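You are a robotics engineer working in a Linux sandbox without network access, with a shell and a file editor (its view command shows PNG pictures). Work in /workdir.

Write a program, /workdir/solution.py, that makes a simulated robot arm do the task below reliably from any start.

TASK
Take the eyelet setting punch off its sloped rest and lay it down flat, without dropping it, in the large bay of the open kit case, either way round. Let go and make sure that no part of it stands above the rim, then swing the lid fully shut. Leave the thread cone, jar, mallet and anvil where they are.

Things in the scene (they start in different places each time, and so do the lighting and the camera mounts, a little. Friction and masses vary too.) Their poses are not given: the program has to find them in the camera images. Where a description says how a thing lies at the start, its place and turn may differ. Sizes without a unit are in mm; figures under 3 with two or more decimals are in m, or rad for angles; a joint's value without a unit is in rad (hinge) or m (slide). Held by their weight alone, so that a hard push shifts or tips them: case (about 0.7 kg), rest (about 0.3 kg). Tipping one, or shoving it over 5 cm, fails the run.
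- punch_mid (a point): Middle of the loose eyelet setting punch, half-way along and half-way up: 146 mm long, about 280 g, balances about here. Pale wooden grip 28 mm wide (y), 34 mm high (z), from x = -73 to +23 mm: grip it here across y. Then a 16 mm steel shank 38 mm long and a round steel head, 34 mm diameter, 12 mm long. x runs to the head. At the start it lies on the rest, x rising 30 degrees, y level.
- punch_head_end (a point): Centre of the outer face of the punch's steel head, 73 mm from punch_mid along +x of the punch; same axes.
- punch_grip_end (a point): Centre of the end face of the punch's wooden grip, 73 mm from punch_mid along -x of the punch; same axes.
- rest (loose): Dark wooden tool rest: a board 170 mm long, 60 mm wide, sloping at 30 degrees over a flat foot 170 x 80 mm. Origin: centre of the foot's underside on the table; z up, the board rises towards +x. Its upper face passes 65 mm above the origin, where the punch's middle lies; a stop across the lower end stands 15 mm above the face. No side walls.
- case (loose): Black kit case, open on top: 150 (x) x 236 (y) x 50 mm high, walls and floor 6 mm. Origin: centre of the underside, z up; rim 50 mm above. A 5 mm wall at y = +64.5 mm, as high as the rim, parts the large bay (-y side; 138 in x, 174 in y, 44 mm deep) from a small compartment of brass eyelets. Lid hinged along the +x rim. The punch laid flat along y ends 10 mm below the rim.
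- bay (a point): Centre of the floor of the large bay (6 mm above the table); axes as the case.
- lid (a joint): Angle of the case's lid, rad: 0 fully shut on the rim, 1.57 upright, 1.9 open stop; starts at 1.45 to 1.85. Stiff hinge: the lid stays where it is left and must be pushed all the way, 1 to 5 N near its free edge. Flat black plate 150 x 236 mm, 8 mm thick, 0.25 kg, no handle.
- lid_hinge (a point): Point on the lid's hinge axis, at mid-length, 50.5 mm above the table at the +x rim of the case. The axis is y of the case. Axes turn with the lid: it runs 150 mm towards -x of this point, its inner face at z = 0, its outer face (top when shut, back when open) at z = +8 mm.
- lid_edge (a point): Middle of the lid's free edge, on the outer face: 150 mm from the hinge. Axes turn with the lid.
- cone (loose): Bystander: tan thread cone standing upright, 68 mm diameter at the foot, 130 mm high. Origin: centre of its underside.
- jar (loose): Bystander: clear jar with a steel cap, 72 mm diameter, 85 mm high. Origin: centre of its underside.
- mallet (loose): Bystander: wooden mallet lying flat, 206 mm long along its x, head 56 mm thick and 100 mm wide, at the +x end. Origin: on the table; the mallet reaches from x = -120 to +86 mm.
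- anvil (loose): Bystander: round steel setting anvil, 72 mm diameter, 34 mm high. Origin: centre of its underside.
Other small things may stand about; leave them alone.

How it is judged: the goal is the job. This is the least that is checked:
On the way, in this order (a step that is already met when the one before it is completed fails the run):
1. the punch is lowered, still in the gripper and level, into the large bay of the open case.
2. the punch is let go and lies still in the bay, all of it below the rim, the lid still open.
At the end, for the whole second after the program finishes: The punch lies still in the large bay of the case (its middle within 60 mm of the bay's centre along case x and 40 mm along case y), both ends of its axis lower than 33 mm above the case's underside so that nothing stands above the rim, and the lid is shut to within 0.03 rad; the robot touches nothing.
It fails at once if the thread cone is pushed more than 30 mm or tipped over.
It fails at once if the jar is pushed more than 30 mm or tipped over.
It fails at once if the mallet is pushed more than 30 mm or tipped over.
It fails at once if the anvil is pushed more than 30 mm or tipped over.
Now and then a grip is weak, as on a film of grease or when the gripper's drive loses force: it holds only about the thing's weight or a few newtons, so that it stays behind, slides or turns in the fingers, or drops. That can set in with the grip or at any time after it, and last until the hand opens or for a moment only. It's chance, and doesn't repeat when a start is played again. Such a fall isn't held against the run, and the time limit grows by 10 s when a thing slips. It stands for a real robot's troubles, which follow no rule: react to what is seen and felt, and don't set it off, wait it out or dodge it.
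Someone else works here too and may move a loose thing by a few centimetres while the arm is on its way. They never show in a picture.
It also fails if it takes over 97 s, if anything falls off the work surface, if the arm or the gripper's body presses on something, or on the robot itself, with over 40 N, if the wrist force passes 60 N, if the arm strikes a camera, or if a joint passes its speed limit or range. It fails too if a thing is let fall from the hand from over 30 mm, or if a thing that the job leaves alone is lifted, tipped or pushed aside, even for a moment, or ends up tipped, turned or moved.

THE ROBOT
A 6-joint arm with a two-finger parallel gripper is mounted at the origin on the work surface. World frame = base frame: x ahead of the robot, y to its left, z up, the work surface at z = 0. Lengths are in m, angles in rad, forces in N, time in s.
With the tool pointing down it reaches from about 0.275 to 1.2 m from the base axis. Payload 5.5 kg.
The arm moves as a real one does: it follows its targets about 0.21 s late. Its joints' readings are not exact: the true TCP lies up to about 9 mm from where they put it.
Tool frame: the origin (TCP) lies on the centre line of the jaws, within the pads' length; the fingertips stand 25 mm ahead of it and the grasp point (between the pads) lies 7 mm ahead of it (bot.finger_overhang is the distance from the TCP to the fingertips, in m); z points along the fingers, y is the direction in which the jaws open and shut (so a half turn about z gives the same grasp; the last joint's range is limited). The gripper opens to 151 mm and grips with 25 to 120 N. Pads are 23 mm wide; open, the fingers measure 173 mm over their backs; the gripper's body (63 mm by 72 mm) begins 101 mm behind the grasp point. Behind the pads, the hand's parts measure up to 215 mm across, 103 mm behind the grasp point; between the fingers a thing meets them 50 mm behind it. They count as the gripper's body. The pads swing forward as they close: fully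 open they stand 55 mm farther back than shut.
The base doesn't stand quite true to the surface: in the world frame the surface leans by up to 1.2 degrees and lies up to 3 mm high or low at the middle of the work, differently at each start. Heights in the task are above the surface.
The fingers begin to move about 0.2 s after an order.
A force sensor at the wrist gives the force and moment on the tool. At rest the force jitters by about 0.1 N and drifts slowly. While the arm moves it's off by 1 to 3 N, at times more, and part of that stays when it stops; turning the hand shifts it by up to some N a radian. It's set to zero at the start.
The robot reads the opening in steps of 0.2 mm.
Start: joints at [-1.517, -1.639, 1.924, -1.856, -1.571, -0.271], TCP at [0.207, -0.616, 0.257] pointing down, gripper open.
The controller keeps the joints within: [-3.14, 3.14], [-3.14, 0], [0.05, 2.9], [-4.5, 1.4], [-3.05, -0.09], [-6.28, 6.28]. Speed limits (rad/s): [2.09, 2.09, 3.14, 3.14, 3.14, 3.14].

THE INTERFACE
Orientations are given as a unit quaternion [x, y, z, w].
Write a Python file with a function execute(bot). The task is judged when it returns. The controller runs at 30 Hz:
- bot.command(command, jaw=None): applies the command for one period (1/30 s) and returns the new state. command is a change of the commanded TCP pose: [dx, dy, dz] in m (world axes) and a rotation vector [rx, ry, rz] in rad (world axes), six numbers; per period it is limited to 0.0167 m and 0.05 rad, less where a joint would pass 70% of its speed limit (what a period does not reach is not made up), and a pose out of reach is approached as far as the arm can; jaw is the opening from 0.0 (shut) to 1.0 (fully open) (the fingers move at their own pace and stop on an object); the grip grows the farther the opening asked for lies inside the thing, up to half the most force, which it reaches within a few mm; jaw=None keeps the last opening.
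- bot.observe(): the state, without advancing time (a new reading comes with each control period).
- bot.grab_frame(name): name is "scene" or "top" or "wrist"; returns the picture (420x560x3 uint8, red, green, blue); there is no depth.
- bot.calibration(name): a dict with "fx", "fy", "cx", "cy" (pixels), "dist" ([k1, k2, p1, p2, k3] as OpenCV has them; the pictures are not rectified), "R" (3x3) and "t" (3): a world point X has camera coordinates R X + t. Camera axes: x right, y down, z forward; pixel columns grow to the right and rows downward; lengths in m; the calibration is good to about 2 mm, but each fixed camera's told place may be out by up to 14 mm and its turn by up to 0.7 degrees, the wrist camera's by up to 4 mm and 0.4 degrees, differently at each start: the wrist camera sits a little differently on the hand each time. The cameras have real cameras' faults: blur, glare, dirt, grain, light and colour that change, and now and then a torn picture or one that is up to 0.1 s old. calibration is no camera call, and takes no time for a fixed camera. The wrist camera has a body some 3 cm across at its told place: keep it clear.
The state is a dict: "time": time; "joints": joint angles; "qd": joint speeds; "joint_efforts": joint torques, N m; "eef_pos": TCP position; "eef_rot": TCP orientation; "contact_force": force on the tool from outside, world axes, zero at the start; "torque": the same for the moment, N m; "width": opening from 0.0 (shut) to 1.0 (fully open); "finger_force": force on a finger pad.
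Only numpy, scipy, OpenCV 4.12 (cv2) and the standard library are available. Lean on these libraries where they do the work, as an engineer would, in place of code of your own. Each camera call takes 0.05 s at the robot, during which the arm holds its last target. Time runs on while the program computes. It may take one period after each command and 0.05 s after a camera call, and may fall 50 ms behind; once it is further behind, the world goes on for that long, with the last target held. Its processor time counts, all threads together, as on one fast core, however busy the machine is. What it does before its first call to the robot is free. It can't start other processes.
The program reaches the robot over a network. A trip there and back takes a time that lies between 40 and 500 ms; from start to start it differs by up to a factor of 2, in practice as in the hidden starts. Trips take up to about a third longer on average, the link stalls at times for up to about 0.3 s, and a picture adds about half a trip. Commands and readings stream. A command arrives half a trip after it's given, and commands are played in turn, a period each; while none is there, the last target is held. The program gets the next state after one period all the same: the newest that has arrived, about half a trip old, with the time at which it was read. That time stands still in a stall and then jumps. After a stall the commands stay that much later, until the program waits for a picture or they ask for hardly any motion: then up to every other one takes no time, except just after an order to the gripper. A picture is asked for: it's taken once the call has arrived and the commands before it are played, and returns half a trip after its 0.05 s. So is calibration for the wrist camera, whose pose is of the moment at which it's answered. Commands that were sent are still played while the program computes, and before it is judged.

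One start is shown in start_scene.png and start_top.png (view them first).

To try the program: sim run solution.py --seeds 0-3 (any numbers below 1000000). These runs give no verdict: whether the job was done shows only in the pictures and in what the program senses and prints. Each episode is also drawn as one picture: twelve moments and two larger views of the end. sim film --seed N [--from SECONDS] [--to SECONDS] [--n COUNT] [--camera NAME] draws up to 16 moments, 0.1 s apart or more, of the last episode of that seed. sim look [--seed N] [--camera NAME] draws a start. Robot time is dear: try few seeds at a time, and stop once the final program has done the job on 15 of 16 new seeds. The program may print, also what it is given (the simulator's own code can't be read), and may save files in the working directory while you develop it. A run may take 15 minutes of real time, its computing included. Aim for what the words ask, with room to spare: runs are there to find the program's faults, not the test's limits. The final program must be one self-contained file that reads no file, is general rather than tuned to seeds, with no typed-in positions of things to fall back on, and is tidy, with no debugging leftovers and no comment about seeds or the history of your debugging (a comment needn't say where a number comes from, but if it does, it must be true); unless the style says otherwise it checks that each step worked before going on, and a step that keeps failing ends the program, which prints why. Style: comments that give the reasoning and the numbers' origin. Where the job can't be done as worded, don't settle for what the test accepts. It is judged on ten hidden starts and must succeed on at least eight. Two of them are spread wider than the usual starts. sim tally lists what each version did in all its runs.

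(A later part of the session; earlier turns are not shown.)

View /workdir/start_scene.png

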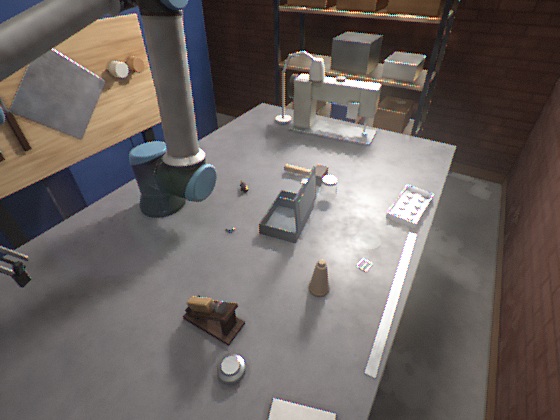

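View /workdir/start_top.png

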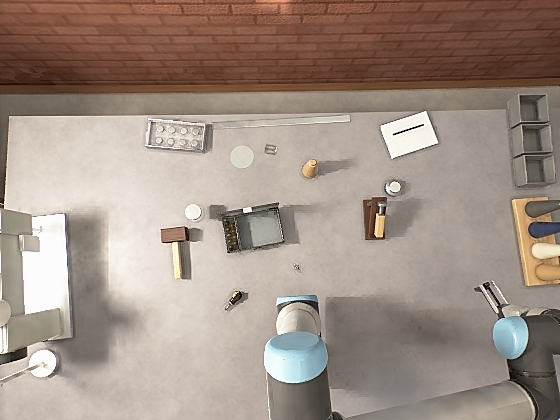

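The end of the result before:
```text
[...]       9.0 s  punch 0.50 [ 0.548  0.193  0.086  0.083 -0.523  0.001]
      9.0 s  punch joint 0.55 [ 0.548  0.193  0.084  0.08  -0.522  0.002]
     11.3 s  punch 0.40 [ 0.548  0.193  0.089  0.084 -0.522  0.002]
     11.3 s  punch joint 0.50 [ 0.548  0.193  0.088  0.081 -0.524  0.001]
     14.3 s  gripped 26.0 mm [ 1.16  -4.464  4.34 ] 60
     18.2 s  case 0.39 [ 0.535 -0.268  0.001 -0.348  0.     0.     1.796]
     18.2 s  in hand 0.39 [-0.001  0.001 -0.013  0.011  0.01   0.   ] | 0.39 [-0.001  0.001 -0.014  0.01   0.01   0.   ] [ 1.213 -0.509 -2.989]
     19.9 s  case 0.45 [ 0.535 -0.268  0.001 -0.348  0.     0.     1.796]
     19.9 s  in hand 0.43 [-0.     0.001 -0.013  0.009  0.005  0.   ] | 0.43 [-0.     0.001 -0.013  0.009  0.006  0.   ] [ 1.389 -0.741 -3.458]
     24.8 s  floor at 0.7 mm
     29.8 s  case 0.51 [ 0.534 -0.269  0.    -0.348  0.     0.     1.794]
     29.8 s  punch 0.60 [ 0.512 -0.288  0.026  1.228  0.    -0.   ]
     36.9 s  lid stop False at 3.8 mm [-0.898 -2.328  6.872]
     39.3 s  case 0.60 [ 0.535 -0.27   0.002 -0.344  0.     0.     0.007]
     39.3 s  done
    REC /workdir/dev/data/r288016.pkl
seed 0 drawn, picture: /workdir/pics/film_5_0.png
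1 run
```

View /workdir/pics/film_5_0.png

```bash
cd /workdir; cat > dev/pl.py <<'E'
import sys,pickle,numpy as np
np.set_printoptions(precision=1,suppress=True,linewidth=200)
r=pickle.load(open(f'dev/data/r{sys.argv[1]}.pkl','rb'))
a=[float(x) for x in sys.argv[2:]]
for t0,t1,k in zip(a[::3],a[1::3],a[2::3]):
  for s,T,j in [l for l in r['log'] if t0<=l[0]['time']<=t1][::int(k)]:
    print('%.2f'%s['time'],s['eef_pos']*1000,(T[:3,3]-s['eef_pos'])*1000,'F',s['contact_force'],'M',s['torque']*100,'w %.1f ff %.0f'%(s['width']*151,s['finger_force']))
  print()
E
python3 dev/pl.py 288016 13 15.3 3 23.6 25.8 1 32 35 4 35.6 37.2 1
```

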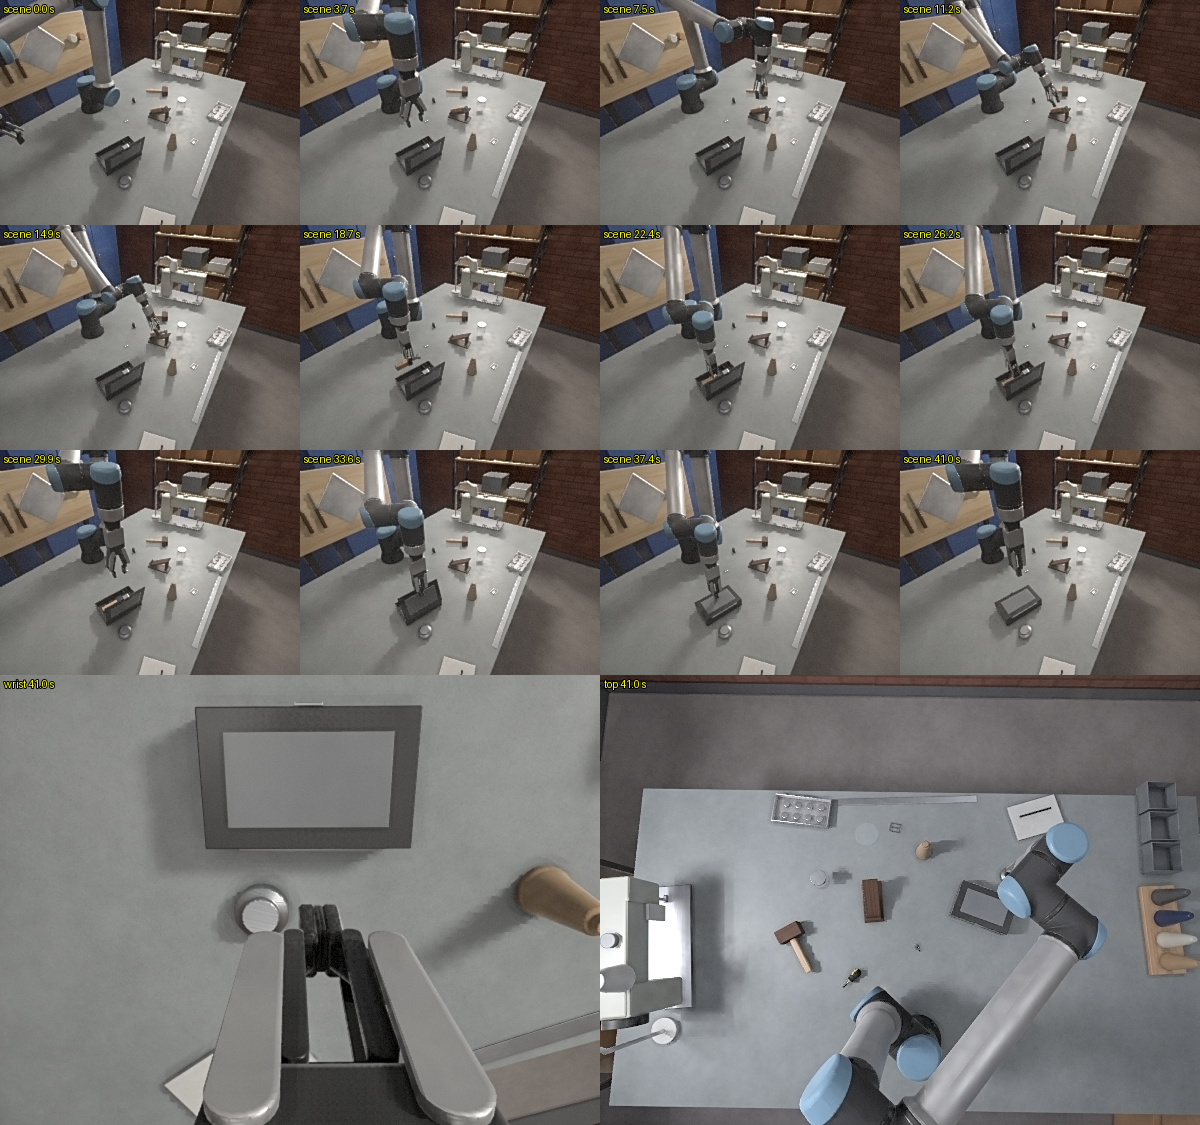

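```text
13.00 [537.9 192.  105.8] [ 2.7  0.2 -4.6] F [ 1.8 -3.7  1.2] M [-18.7 151.9  -2.7] w 56.1 ff 0
13.10 [538.6 192.1 104.6] [ 2.6  0.2 -4.5] F [ 1.8 -3.3  1.1] M [-19.3 150.8  -2. ] w 56.1 ff 0
13.21 [539.3 192.1 103.5] [ 1.9  0.2 -3.3] F [ 1.8 -3.6  1.3] M [-19.  151.6  -2.2] w 56.1 ff 0
13.31 [539.9 192.2 102.4] [ 1.3  0.1 -2.3] F [ 1.6 -3.7  1. ] M [-19.3 150.8  -1.7] w 56.1 ff 0
13.42 [540.6 192.2 101.3] [ 0.6  0.1 -1.2] F [ 1.3 -3.3  1.2] M [-19.1 152.8  -2. ] w 56.1 ff 0
13.50 [540.9 192.3 100.7] [ 0.3  0.  -0.6] F [ 1.2 -3.3  1.1] M [-18.7 152.1  -1.9] w 56.1 ff 0
13.62 [541.1 192.3 100.3] [ 0.1  0.  -0.2] F [ 1.3 -3.4  1.1] M [-18.2 153.3  -3. ] w 56.1 ff 0
13.72 [541.2 192.3 100.2] [ 0.   0.  -0.1] F [ 1.3 -3.5  1.2] M [-18.8 152.   -1.7] w 56.1 ff 0
13.79 [541.2 192.3 100.2] [ 0.  0. -0.] F [ 1.3 -3.5  1.1] M [-19.5 151.2  -2.8] w 56.1 ff 0
13.88 [541.2 192.3 100.2] [ 0. -0. -0.] F [ 1.3 -3.4  1.2] M [-18.3 152.2  -2.9] w 56.1 ff 0
14.01 [541.2 192.3 100.1] [-0.  0. -0.] F [ 1.4 -3.4  1.1] M [-19.  151.1  -2.1] w 50.9 ff 0
14.11 [541.2 192.3 100.1] [-0. -0.  0.] F [ 1.4 -3.4  1.2] M [-19.2 150.8  -2.1] w 34.9 ff 0
14.21 [541.6 192.3 100.6] [-0.4 -0.  -0.5] F [ 1.5 -3.7  4.9] M [-13.5  88.8  -7.4] w 26.0 ff 60
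14.31 [541.6 192.3 100.6] [-0.4 -0.  -0.5] F [ 1.3 -3.6  4.9] M [-6.3 91.9 -4. ] w 26.0 ff 60
14.40 [541.6 192.3 100.6] [-1.4 -0.1  1.3] F [ 1.4 -3.5  4.9] M [-8.2 91.7 -5.6] w 26.0 ff 60
14.50 [541.6 192.3 100.6] [-5.  -0.4  7.6] F [ 1.3 -3.5  4.9] M [-7.7 92.  -4.5] w 26.0 ff 60
14.61 [541.6 192.3 100.6] [-9.  -0.7 14.5] F [ 1.9 -3.4  4.4] M [-4.9 84.7 -3.9] w 26.0 ff 60
14.72 [540.7 192.2 101. ] [-12.1  -0.9  21.1] F [ 2.3 -3.5 -2.4] M [-20.6 181.7  -3.5] w 26.0 ff 60
14.82 [538.5 192.  104. ] [-12.1  -1.   21.9] F [ 2.4 -3.3 -1.9] M [-18.6 175.6  -2.5] w 26.0 ff 60
14.91 [535.7 191.8 108.9] [-9.4 -0.8 19.3] F [ 1.7 -3.8 -2.4] M [-20.2 196.2  -2.2] w 26.0 ff 60
15.02 [531.8 191.5 115.7] [-5.6 -0.5 20.9] F [ 1.3 -3.7 -2.2] M [-21.5 204.   -1. ] w 26.0 ff 60
15.08 [529.7 191.4 119.5] [-3.8 -3.9 28. ] F [ 1.1 -3.2 -1.3] M [-21.  203.   -0.8] w 26.0 ff 60
15.20 [527.3 191.2 124.2] [ -2.4 -13.5  34.3] F [ 1.4 -3.7 -2.1] M [-23.3 209.6  -1.1] w 26.0 ff 60

23.62 [ 508.5 -284.1   39.5] [ 0.2 -0.2 -3.1] F [ 1.5 -0.7 -2.9] M [ 2.  -7.6  0.3] w 26.0 ff 60
23.64 [ 508.5 -284.1   39.4] [ 0.2 -0.2 -3.2] F [ 1.3 -0.7 -2.9] M [ 0.6 -9.  -0.1] w 26.0 ff 60
23.68 [ 508.5 -284.1   39.2] [ 0.2 -0.2 -3.2] F [ 1.1 -0.8 -2.7] M [ 1.2 -8.8 -0.2] w 26.0 ff 60
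23.71 [ 508.5 -284.1   39. ] [ 0.2 -0.2 -3.2] F [ 1.2 -0.8 -2.7] M [ 1.3 -8.3  0.4] w 26.0 ff 60
23.74 [ 508.5 -284.1   38.8] [ 0.2 -0.2 -3.2] F [ 1.4 -0.7 -2.8] M [ 1.8 -8.5 -0.4] w 26.0 ff 60
23.78 [ 508.5 -284.1   38.6] [ 0.2 -0.2 -3.1] F [ 1.5 -0.7 -2.7] M [ 0.7 -9.3  0.1] w 26.0 ff 60
23.81 [ 508.5 -284.1   38.4] [ 0.2 -0.2 -3.2] F [ 1.4 -0.7 -2.8] M [ 1.3 -9.3  0.3] w 26.0 ff 60
23.86 [ 508.5 -284.1   38.1] [ 0.2 -0.2 -3.1] F [ 1.4 -0.5 -2.2] M [ 5.3 -5.6  0.2] w 26.0 ff 60
23.89 [ 508.5 -284.1   38. ] [ 0.1 -0.2 -3.1] F [ 1.3 -0.1 -0.9] M [11.7 -1.2 -2.2] w 26.0 ff 61
23.92 [ 508.5 -284.1   37.9] [ 0.1 -0.2 -3.2] F [1.2 0.1 0.1] M [14.3  3.7 -2.5] w 26.0 ff 61
23.95 [ 508.6 -284.2   37.7] [ 0.1 -0.1 -3.3] F [1.2 0.5 1.4] M [21.4 11.2 -3. ] w 26.0 ff 61
23.98 [ 508.6 -284.2   37.6] [ 0.  -0.  -3.3] F [0.7 1.  3.6] M [34.5 25.1 -5.6] w 26.0 ff 61
24.02 [ 508.7 -284.3   37.5] [-0.1  0.1  0.1] F [-0.5  2.1  8. ] M [68.5 68.3 -5.3] w 26.0 ff 62
24.05 [ 508.8 -284.4   37.5] [-0.2  0.2  0.1] F [-1.   2.8 11.1] M [93.6 91.3 -6.4] w 26.0 ff 62
24.06 [ 508.8 -284.5   37.4] [-0.2  0.2  0.2] F [-1.2  2.8 11.9] M [100.7  99.   -6.9] w 26.0 ff 62
24.06 [ 508.8 -284.5   37.4] [-0.2  0.2  0.2] F [-1.2  2.8 11.9] M [100.7  99.   -6.9] w 26.0 ff 62
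24.06 [ 508.8 -284.5   37.4] [-0.2  0.2  0.2] F [-1.2  2.8 11.9] M [100.7  99.   -6.9] w 26.0 ff 62
24.06 [ 508.8 -284.5   37.4] [-0.2  0.2  0.2] F [-1.2  2.8 11.9] M [100.7  99.   -6.9] w 26.0 ff 62
24.06 [ 508.8 -284.5   37.4] [-0.2  0.2  0.2] F [-1.2  2.8 11.9] M [100.7  99.   -6.9] w 26.0 ff 62
24.06 [ 508.8 -284.5   37.4] [-0.2  0.2  0.2] F [-1.2  2.8 11.9] M [100.7  99.   -6.9] w 26.0 ff 62
24.06 [ 508.8 -284.5   37.4] [-0.2  0.2  0.2] F [-1.2  2.8 11.9] M [100.7  99.   -6.9] w 26.0 ff 62
24.32 [ 509.7 -285.3   37.1] [-1.1  1.   0.5] F [-5.6  7.9 37.3] M [302.1 266.5 -12. ] w 26.0 ff 66
24.35 [ 509.8 -285.4   37.1] [-1.2  1.1  0.5] F [-5.9  8.4 39.6] M [321.2 279.6 -11.9] w 26.0 ff 66
24.38 [ 509.9 -285.5   37. ] [-1.3  1.2  0.6] F [-6.5  9.  42.6] M [345.6 300.8 -12.6] w 26.0 ff 67
24.42 [ 510.  -285.6   37. ] [-1.4  1.3  0.6] F [-7.   9.6 45.7] M [369.9 317.2 -12.1] w 26.0 ff 67
24.47 [ 510.2 -285.7   37. ] [-1.5  1.4  0.6] F [-6.2  8.9 42.9] M [343.6 285.  -12.3] w 26.0 ff 67
24.48 [ 510.2 -285.7   37.1] [-1.5  1.4  0.5] F [-3.3  5.9 33.6] M [223.8 169.5 -12.1] w 26.0 ff 65
24.49 [ 510.1 -285.6   37.1] [-1.5  1.4  0.5] F [-1.4  4.  28.5] M [153.   95.7 -10.3] w 26.0 ff 65
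24.50 [ 510.1 -285.6   37.2] [-1.4  1.4  0.4] F [ 0.3  2.1 23.4] M [85.4 26.2 -9.7] w 26.0 ff 64
24.57 [ 509.7 -285.4   37.4] [-1.1  1.1  0.2] F [ 3.4 -2.5  5.8] M [-99.4 -81.2   5.3] w 26.0 ff 61
24.62 [ 509.4 -285.1   37.5] [-0.7  0.8  0.1] F [ 2.7 -1.9  3.6] M [-78.4 -50.4   4.9] w 26.0 ff 61
24.65 [ 509.2 -284.9   37.5] [-0.6  0.7  0.1] F [ 2.1 -1.7  2.8] M [-72.4 -40.    5.7] w 26.0 ff 61
24.68 [ 509.1 -284.8   37.5] [-0.5  0.5  0.1] F [ 1.9 -1.4  2. ] M [-65.7 -32.6   4.5] w 26.0 ff 61
24.73 [ 509.  -284.7   37.6] [-0.3  0.4 -0. ] F [ 1.7 -1.5  1.3] M [-61.6 -27.2   4.5] w 26.0 ff 61
24.76 [ 508.9 -284.6   37.6] [-0.3  0.4 -0. ] F [ 1.6 -1.4  1.1] M [-58.6 -26.4   6. ] w 26.0 ff 61
24.79 [ 508.9 -284.6   37.7] [-0.2  0.3 -0.1] F [ 1.6 -1.4  0.9] M [-56.7 -24.8   4.7] w 26.0 ff 61
24.79 [ 508.9 -284.6   37.7] [-0.2  0.3 -0.1] F [ 1.6 -1.4  0.9] M [-56.7 -24.8   4.7] w 26.0 ff 61
24.82 [ 508.8 -284.5   37.7] [-0.2  0.3 -0.1] F [ 1.7 -1.3  0.6] M [-55.  -23.5   4.9] w 26.0 ff 61
24.90 [ 508.8 -284.5   37.7] [-0.2  0.2 -0.1] F [ 1.7 -1.3  0.5] M [-52.1 -22.2   4.3] w 26.0 ff 61
24.92 [ 508.8 -284.5   37.7] [-0.1  0.2 -0.1] F [ 1.7 -1.4  0.4] M [-53.5 -22.3   4. ] w 26.0 ff 61
24.97 [ 508.8 -284.4   37.7] [-0.1  0.2 -0.1] F [ 1.6 -1.3  0.5] M [-52.5 -21.9   4. ] w 26.0 ff 61
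25.00 [ 508.8 -284.4   37.7] [-0.1  0.2 -0.1] F [ 1.6 -1.3  0.4] M [-51.  -21.6   4.9] w 26.0 ff 61
25.02 [ 508.8 -284.4   37.7] [-0.1  0.2 -0.1] F [ 1.7 -1.4  0.3] M [-53.1 -23.3   4.1] w 26.0 ff 61
25.06 [ 508.8 -284.4   37.7] [-0.1  0.2 -0.1] F [ 1.7 -1.3  0.4] M [-49.7 -21.4   4.5] w 26.0 ff 61
25.07 [ 508.8 -284.4   37.7] [-0.1  0.2 -0.1] F [ 1.7 -1.4  0.3] M [-53.4 -23.8   5. ] w 26.0 ff 61
25.11 [ 508.8 -284.4   37.7] [-0.1  0.2 -0.1] F [ 1.7 -1.4  0.2] M [-53.6 -22.6   4.1] w 26.0 ff 61
25.16 [ 508.8 -284.4   37.7] [-0.1  0.2 -0.1] F [ 1.2 -1.4 -0.1] M [-35.2  -1.    1. ] w 26.6 ff 42
25.20 [ 508.7 -284.3   37.6] [-0.  0. -0.] F [ 1.  -0.4  0. ] M [ 2.6 -1.7  1.2] w 32.3 ff 0
25.23 [ 508.6 -284.3   37.6] [0. 0. 0.] F [ 1.2 -0.6  0.1] M [ 0.8 -4.2  0.5] w 37.8 ff 0
25.27 [ 508.6 -284.3   37.6] [ 0.  0. -0.] F [ 1.1 -0.6 -0.1] M [-0.1 -5.1  0.4] w 39.7 ff 0
25.29 [ 508.7 -284.3   37.6] [-0.  0. -0.] F [ 1.2 -0.6  0.1] M [-0.8 -5.8  0.5] w 39.9 ff 0
25.32 [ 508.7 -284.2   37.6] [-0. -0. -0.] F [ 1.1 -0.5 -0. ] M [ 0.  -5.3  0.7] w 39.9 ff 0
25.36 [ 508.7 -284.2   37.6] [-0.  0. -0.] F [ 1.2 -0.6 -0.1] M [-0.2 -5.6  0.4] w 39.9 ff 0
25.38 [ 508.6 -284.2   37.6] [ 0. -0. -0.] F [ 1.2 -0.6 -0. ] M [-1.1 -5.7  0.3] w 39.9 ff 0
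25.41 [ 508.7 -284.3   37.6] [-0.   0.   0.7] F [ 1.1 -0.5 -0.1] M [-1.7 -6.4  1. ] w 39.9 ff 0
25.47 [ 508.6 -284.2   37.6] [ 0. -0.  2.] F [ 1.2 -0.6 -0. ] M [-0.7 -5.   0.6] w 39.9 ff 0
25.49 [ 508.7 -284.2   37.6] [-0.  0.  4.] F [ 1.2 -0.5 -0.1] M [-0.5 -5.7  0.1] w 39.9 ff 0
25.52 [ 508.6 -284.2   37.6] [-0.  -0.   6.7] F [ 1.2 -0.5 -0.1] M [ 0.4 -5.2  0.7] w 39.9 ff 0
25.54 [ 508.6 -284.3   37.6] [-0.  0. 10.] F [ 1.1 -0.6 -0. ] M [-1.3 -4.8 -0.1] w 39.9 ff 0
25.57 [ 508.7 -284.2   37.6] [-0.  0. 14.] F [ 1.1 -0.6 -0. ] M [ 0.3 -4.4  0.6] w 39.9 ff 0
25.63 [ 508.6 -284.2   37.6] [-0.   0.  18.7] F [ 1.1 -0.6 -0.1] M [-1.1 -5.3  0.3] w 39.9 ff 0
25.66 [ 508.7 -284.2   37.6] [-0.  0. 24.] F [ 1.2 -0.5 -0.2] M [-2.  -5.1 -0.3] w 39.9 ff 0
25.68 [ 508.6 -284.2   37.7] [-0.1  0.  29.9] F [ 1.1 -0.5 -0.3] M [-0.8 -5.1  0.5] w 39.9 ff 0
25.70 [ 508.6 -284.2   37.7] [-0.3  0.1 36.5] F [ 1.  -0.7 -0.2] M [-2.  -6.7 -0.1] w 39.9 ff 0
25.73 [ 508.6 -284.2   38. ] [-0.5  0.1 42.9] F [ 0.9 -0.5 -0.3] M [-0.8 -4.8  0.6] w 39.9 ff 0
25.78 [ 508.5 -284.1   39. ] [-0.7  0.2 48.6] F [ 1.2 -0.4 -0.6] M [-1.5 -6.4  0. ] w 39.9 ff 0
25.78 [ 508.5 -284.1   39. ] [-1.1  0.3 55.2] F [ 1.2 -0.4 -0.6] M [-1.5 -6.4  0. ] w 39.9 ff 0
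25.78 [ 508.5 -284.1   39. ] [-1.5  0.5 61.9] F [ 1.2 -0.4 -0.6] M [-1.5 -6.4  0. ] w 39.9 ff 0
25.78 [ 508.5 -284.1   39. ] [-2.   0.7 68.5] F [ 1.2 -0.4 -0.6] M [-1.5 -6.4  0. ] w 39.9 ff 0
25.78 [ 508.5 -284.1   39. ] [-2.6  0.9 75.2] F [ 1.2 -0.4 -0.6] M [-1.5 -6.4  0. ] w 39.9 ff 0
25.78 [ 508.5 -284.1   39. ] [-3.2  1.1 81.8] F [ 1.2 -0.4 -0.6] M [-1.5 -6.4  0. ] w 39.9 ff 0

32.00 [ 675.9 -320.3  213.5] [-21.8   7.9  -9. ] F [ 1.2 -4.1 -0.7] M [-12.   -8.4   2.7] w 0.0 ff 0
32.13 [ 673.9 -319.6  208. ] [-28.5  10.4  -4.3] F [ 1.2 -4.2 -0.1] M [-12.7  -7.6   2.5] w 0.0 ff 0
32.27 [ 668.6 -317.7  206.2] [-32.   11.6  -3.3] F [ 1.6 -4.5 -0.3] M [-12.3 -12.2   4.2] w 0.0 ff 0
32.41 [ 661.1 -315.   205.3] [-33.3  12.1  -3.1] F [ 1.5 -3.8 -0.1] M [-10.8  -9.2   3.1] w 0.0 ff 0
32.53 [ 653.3 -312.2  204.6] [-34.2  12.4  -3.1] F [ 1.3 -4.3 -0.1] M [-11.9  -5.9   4.4] w 0.0 ff 0
32.64 [ 646.7 -309.9  204.3] [-36.3  13.3  -3.9] F [ 4.6 -5.6  3.9] M [ -46.3 -123.6    3.2] w 0.0 ff 2
32.77 [ 638.6 -307.   203.7] [-36.9  13.5  -5.1] F [ 4.2 -5.3  3.4] M [ -50.5 -102.8    3.8] w 0.0 ff 1
32.92 [ 628.7 -303.4  202.8] [-35.4  13.   -6.6] F [ 3.6 -5.3  2.6] M [-47.5 -88.8   4.3] w 0.0 ff 1
33.06 [ 619.4 -300.1  201.9] [-34.4  12.6  -8.7] F [ 3.7 -5.1  2.9] M [-50.9 -98.6   4.6] w 0.0 ff 1
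33.20 [ 610.2 -296.7  200.7] [-33.2  12.2 -11.3] F [ 3.9 -5.1  3.1] M [-47.4 -89.5   4. ] w 0.0 ff 1
33.33 [ 602.2 -293.8  199. ] [-32.9  12.1 -14. ] F [ 3.8 -5.1  3.1] M [-43.9 -80.9   3.7] w 0.0 ff 1
33.47 [ 593.2 -290.6  196.3] [-31.3  11.5 -16.4] F [ 2.7 -4.8  3.2] M [-39.2 -68.5   3.3] w 0.0 ff 1
33.59 [ 585.4 -287.7  193.3] [-30.5  11.2 -19.1] F [ 3. -5.  3.] M [-33.8 -59.    4. ] w 0.0 ff 1
33.73 [ 576.9 -284.7  189.3] [-28.5  10.5 -21.3] F [ 2.2 -4.6  3. ] M [-30.2 -46.8   3.8] w 0.0 ff 1
33.84 [ 570.6 -282.4  185.7] [-28.2  10.4 -24.5] F [ 2.8 -4.9  3.3] M [-26.4 -39.1   3. ] w -0.0 ff 1
34.00 [ 561.8 -279.2  179.7] [-25.    9.2 -25.7] F [ 2.1 -4.9  3.3] M [-22.5 -26.7   4.1] w -0.0 ff 1
34.12 [ 555.3 -276.8  174.4] [-23.3   8.6 -28.1] F [ 1.6 -4.5  3.2] M [-19.6 -16.4   3.4] w 0.0 ff 1
34.26 [ 548.8 -274.4  168.1] [-21.2   7.9 -29.9] F [ 1.3 -4.8  3. ] M [-16.2  -6.1   3.7] w 0.0 ff 1
34.38 [ 543.1 -272.4  161.7] [-19.8   7.3 -31.7] F [ 0.9 -4.6  3. ] M [-12.4   1.6   3.7] w -0.0 ff 1
34.39 [ 542.7 -272.2  161.3] [-23.4   8.6 -39.6] F [ 0.9 -4.6  2.5] M [-11.6   2.1   4.4] w -0.0 ff 1
34.65 [ 532.6 -268.6  146.8] [-16.5   6.1 -33.8] F [ 0.8 -4.   3. ] M [-6.1 16.1  3.7] w -0.0 ff 1
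34.79 [ 527.7 -266.8  138.3] [-14.1   5.2 -34.1] F [ 0.9 -3.9  2.4] M [-4.2 25.   2.4] w -0.0 ff 1
34.92 [ 523.4 -265.2  130.1] [-11.7   4.3 -35.1] F [ 0.4 -3.9  2.1] M [-1.7 34.1  4.2] w -0.0 ff 1

35.64 [ 511.4 -260.8   92.7] [-0.3  0.1 -0.9] F [ 2.2 -4.6  0.8] M [-18.2 -41.4   3. ] w 0.0 ff 0
35.67 [ 511.4 -260.8   92.5] [-0.2  0.1 -0.7] F [ 2.2 -4.6  0.8] M [-18.8 -43.2   2. ] w 0.0 ff 0
35.70 [ 511.4 -260.8   92.4] [-0.2  0.1 -0.6] F [ 2.  -4.5  0.8] M [-16.9 -41.7   2.5] w 0.0 ff 0
35.73 [ 511.4 -260.8   92.3] [-0.2  0.1 -0.7] F [ 2.1 -4.5  1. ] M [-16.7 -42.5   1.9] w 0.0 ff 0
35.77 [ 511.3 -260.8   92.2] [-0.2  0.1 -0.8] F [ 2.1 -4.6  0.9] M [-16.7 -42.5   2.9] w 0.0 ff 0
35.80 [ 511.3 -260.8   92.1] [-0.2  0.1 -0.9] F [ 2.1 -4.5  0.9] M [-16.4 -42.7   3.5] w 0.0 ff 0
35.83 [ 511.3 -260.8   92.1] [-0.2  0.1 -1.1] F [ 2.  -4.4  0.9] M [-15.6 -43.    3. ] w 0.0 ff 0
35.88 [ 511.3 -260.7   92. ] [-0.2  0.1 -1.2] F [ 1.9 -4.6  0.9] M [-16.  -42.2   2.1] w 0.0 ff 0
35.91 [ 511.3 -260.8   92. ] [-0.2  0.1 -1.4] F [ 1.9 -4.6  0.9] M [-15.8 -39.7   3.1] w 0.0 ff 0
35.92 [ 511.3 -260.8   92. ] [-0.2  0.1 -1.6] F [ 1.9 -4.5  1. ] M [-14.8 -40.5   3.1] w 0.0 ff 0
35.96 [ 511.3 -260.8   92. ] [-0.2  0.1 -1.8] F [ 2.  -4.5  1. ] M [-15.4 -40.5   2.1] w 0.0 ff 0
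35.99 [ 511.3 -260.7   91.9] [-0.2  0.1 -1.9] F [ 1.9 -4.5  1.1] M [-13.8 -40.5   2.8] w 0.0 ff 0
36.03 [ 511.3 -260.7   91.9] [-0.2  0.1 -2.1] F [ 1.8 -4.4  1.2] M [-12.5 -38.2   3.2] w 0.0 ff 0
36.07 [ 511.3 -260.8   91.8] [-0.2  0.1 -2.2] F [ 2.  -4.3  1.1] M [-12.3 -36.5   2.2] w 0.0 ff 0
36.09 [ 511.3 -260.7   91.7] [-0.2  0.1 -2.3] F [ 1.9 -4.3  1.2] M [-11.4 -35.7   2.9] w 0.0 ff 0
36.12 [ 511.3 -260.7   91.6] [-0.2  0.1 -2.4] F [ 1.8 -4.4  1.2] M [-11.5 -33.7   3.6] w 0.0 ff 0
36.16 [ 511.3 -260.7   91.4] [-0.2  0.1 -2.4] F [ 1.8 -4.3  1.1] M [-11.1 -33.4   3.3] w 0.0 ff 0
36.20 [ 511.3 -260.7   91.2] [-0.2  0.1 -2.4] F [ 1.8 -4.4  1.2] M [-10.9 -32.3   3.9] w 0.0 ff 0
36.24 [ 511.3 -260.7   91. ] [-0.2  0.1 -2.4] F [ 1.8 -4.3  1.1] M [ -8.8 -29.7   2.5] w 0.0 ff 0
36.27 [ 511.2 -260.7   90.8] [-0.2  0.1 -2.4] F [ 1.8 -4.2  1.2] M [ -9.1 -28.1   2.1] w 0.0 ff 0
36.30 [ 511.2 -260.7   90.7] [-0.2  0.1 -2.5] F [ 1.7 -4.2  1. ] M [ -8.2 -26.2   2.2] w 0.0 ff 0
36.33 [ 511.2 -260.7   90.5] [-0.2  0.1 -2.5] F [ 1.6 -4.2  1.1] M [ -7.4 -25.    2.9] w 0.0 ff 0
36.33 [ 511.2 -260.7   90.5] [-0.2  0.1 -2.7] F [ 1.6 -4.2  1.1] M [ -7.4 -25.    2.9] w 0.0 ff 0
36.37 [ 511.2 -260.7   90.3] [-0.2  0.1 -2.7] F [ 1.5 -4.3  1. ] M [ -8.2 -22.8   3. ] w 0.0 ff 0
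36.42 [ 511.2 -260.7   90. ] [-0.2  0.1 -2.6] F [ 1.3 -4.   0.9] M [ -6.8 -20.4   3.5] w 0.0 ff 0
36.47 [ 511.2 -260.7   89.7] [-0.2  0.1 -2.5] F [ 1.4 -4.1  1. ] M [ -4.6 -17.6   3.2] w 0.0 ff 0
36.49 [ 511.2 -260.7   89.5] [-0.2  0.1 -2.5] F [ 1.3 -4.1  1. ] M [ -3.7 -16.    2.9] w 0.0 ff 0
36.52 [ 511.1 -260.7   89.3] [-0.2  0.1 -2.5] F [ 1.5 -4.1  1.1] M [ -3.3 -13.5   2.8] w 0.0 ff 0
36.57 [ 511.1 -260.7   89.1] [-0.2  0.1 -2.5] F [ 1.2 -3.9  1.2] M [ -2.  -11.8   3.2] w 0.0 ff 1
36.59 [ 511.1 -260.7   88.9] [-0.2  0.1 -2.5] F [ 1.2 -3.8  1.3] M [-1.2 -8.8  3. ] w 0.0 ff 1
36.61 [ 511.1 -260.7   88.8] [-0.2  0.1 -2.6] F [ 1.1 -3.9  1.1] M [-1.3 -7.4  3.5] w 0.0 ff 1
36.67 [ 511.1 -260.6   88.5] [-0.2  0.1 -2.5] F [ 0.9 -3.9  1.2] M [ 1.2 -3.5  4.3] w 0.0 ff 1
36.70 [ 511.1 -260.6   88.3] [-0.2  0.1 -2.5] F [ 0.8 -3.9  1.4] M [ 1.  -0.1  3.3] w 0.0 ff 1
36.73 [ 511.1 -260.6   88.1] [-0.2  0.1 -2.5] F [ 0.7 -3.7  1.2] M [3.2 0.5 4.1] w 0.0 ff 1
36.76 [ 511.1 -260.6   87.9] [-0.2  0.1 -2.5] F [ 0.1 -3.   5. ] M [36.4 24.7  3.6] w 0.0 ff 3
36.79 [ 511.1 -260.7   87.8] [-0.2  0.1 -2.6] F [-2.8 -0.7 11.3] M [130.7 144.9   4.7] w 0.0 ff 6
36.84 [ 511.1 -260.7   87.7] [-0.1  0.1  0.1] F [-3.9  0.1 16.2] M [172.  187.4   4.9] w 0.0 ff 8
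36.87 [ 511.2 -260.8   87.7] [-0.1  0.1  0.1] F [-4.2  0.4 17.6] M [181.8 195.6   4.9] w 0.0 ff 9
36.90 [ 511.3 -260.9   87.7] [-0.2  0.2  0.8] F [-4.4  0.9 20.3] M [200.1 215.1   4.5] w 0.0 ff 10
36.93 [ 511.4 -261.    87.6] [-0.3  0.3  2.2] F [-4.9  1.7 22.8] M [219.9 234.6   4.9] w 0.0 ff 11
36.97 [ 511.5 -261.1   87.6] [-0.4  0.4  4.2] F [-5.5  1.9 25.5] M [237.  255.2   3.8] w 0.0 ff 13
37.00 [ 511.6 -261.1   87.5] [-0.5  0.5  7. ] F [-5.8  2.3 28.2] M [256.1 274.8   4.9] w 0.0 ff 14
37.03 [ 511.7 -261.2   87.5] [-0.6  0.6 10.3] F [-6.3  2.6 30.6] M [275.3 294.5   3.3] w 0.0 ff 15
37.07 [ 511.8 -261.3   87.5] [-0.7  0.7 13.7] F [-6.4  2.8 32. ] M [281.6 300.    4.7] w 0.0 ff 16
37.10 [ 511.8 -261.4   87.6] [-0.7  0.7 16.2] F [-4.4  1.1 24.8] M [213.7 218.2   5.1] w 0.0 ff 12
37.14 [ 511.7 -261.3   87.7] [-0.7  0.6 18.1] F [-0.2 -2.5 13.2] M [63.6 41.9  3.9] w 0.0 ff 7
37.17 [ 511.7 -261.2   87.9] [-0.6  0.5 19.3] F [ 3.2 -5.2  3.7] M [-44.5 -85.5   2.1] w 0.0 ff 2
```

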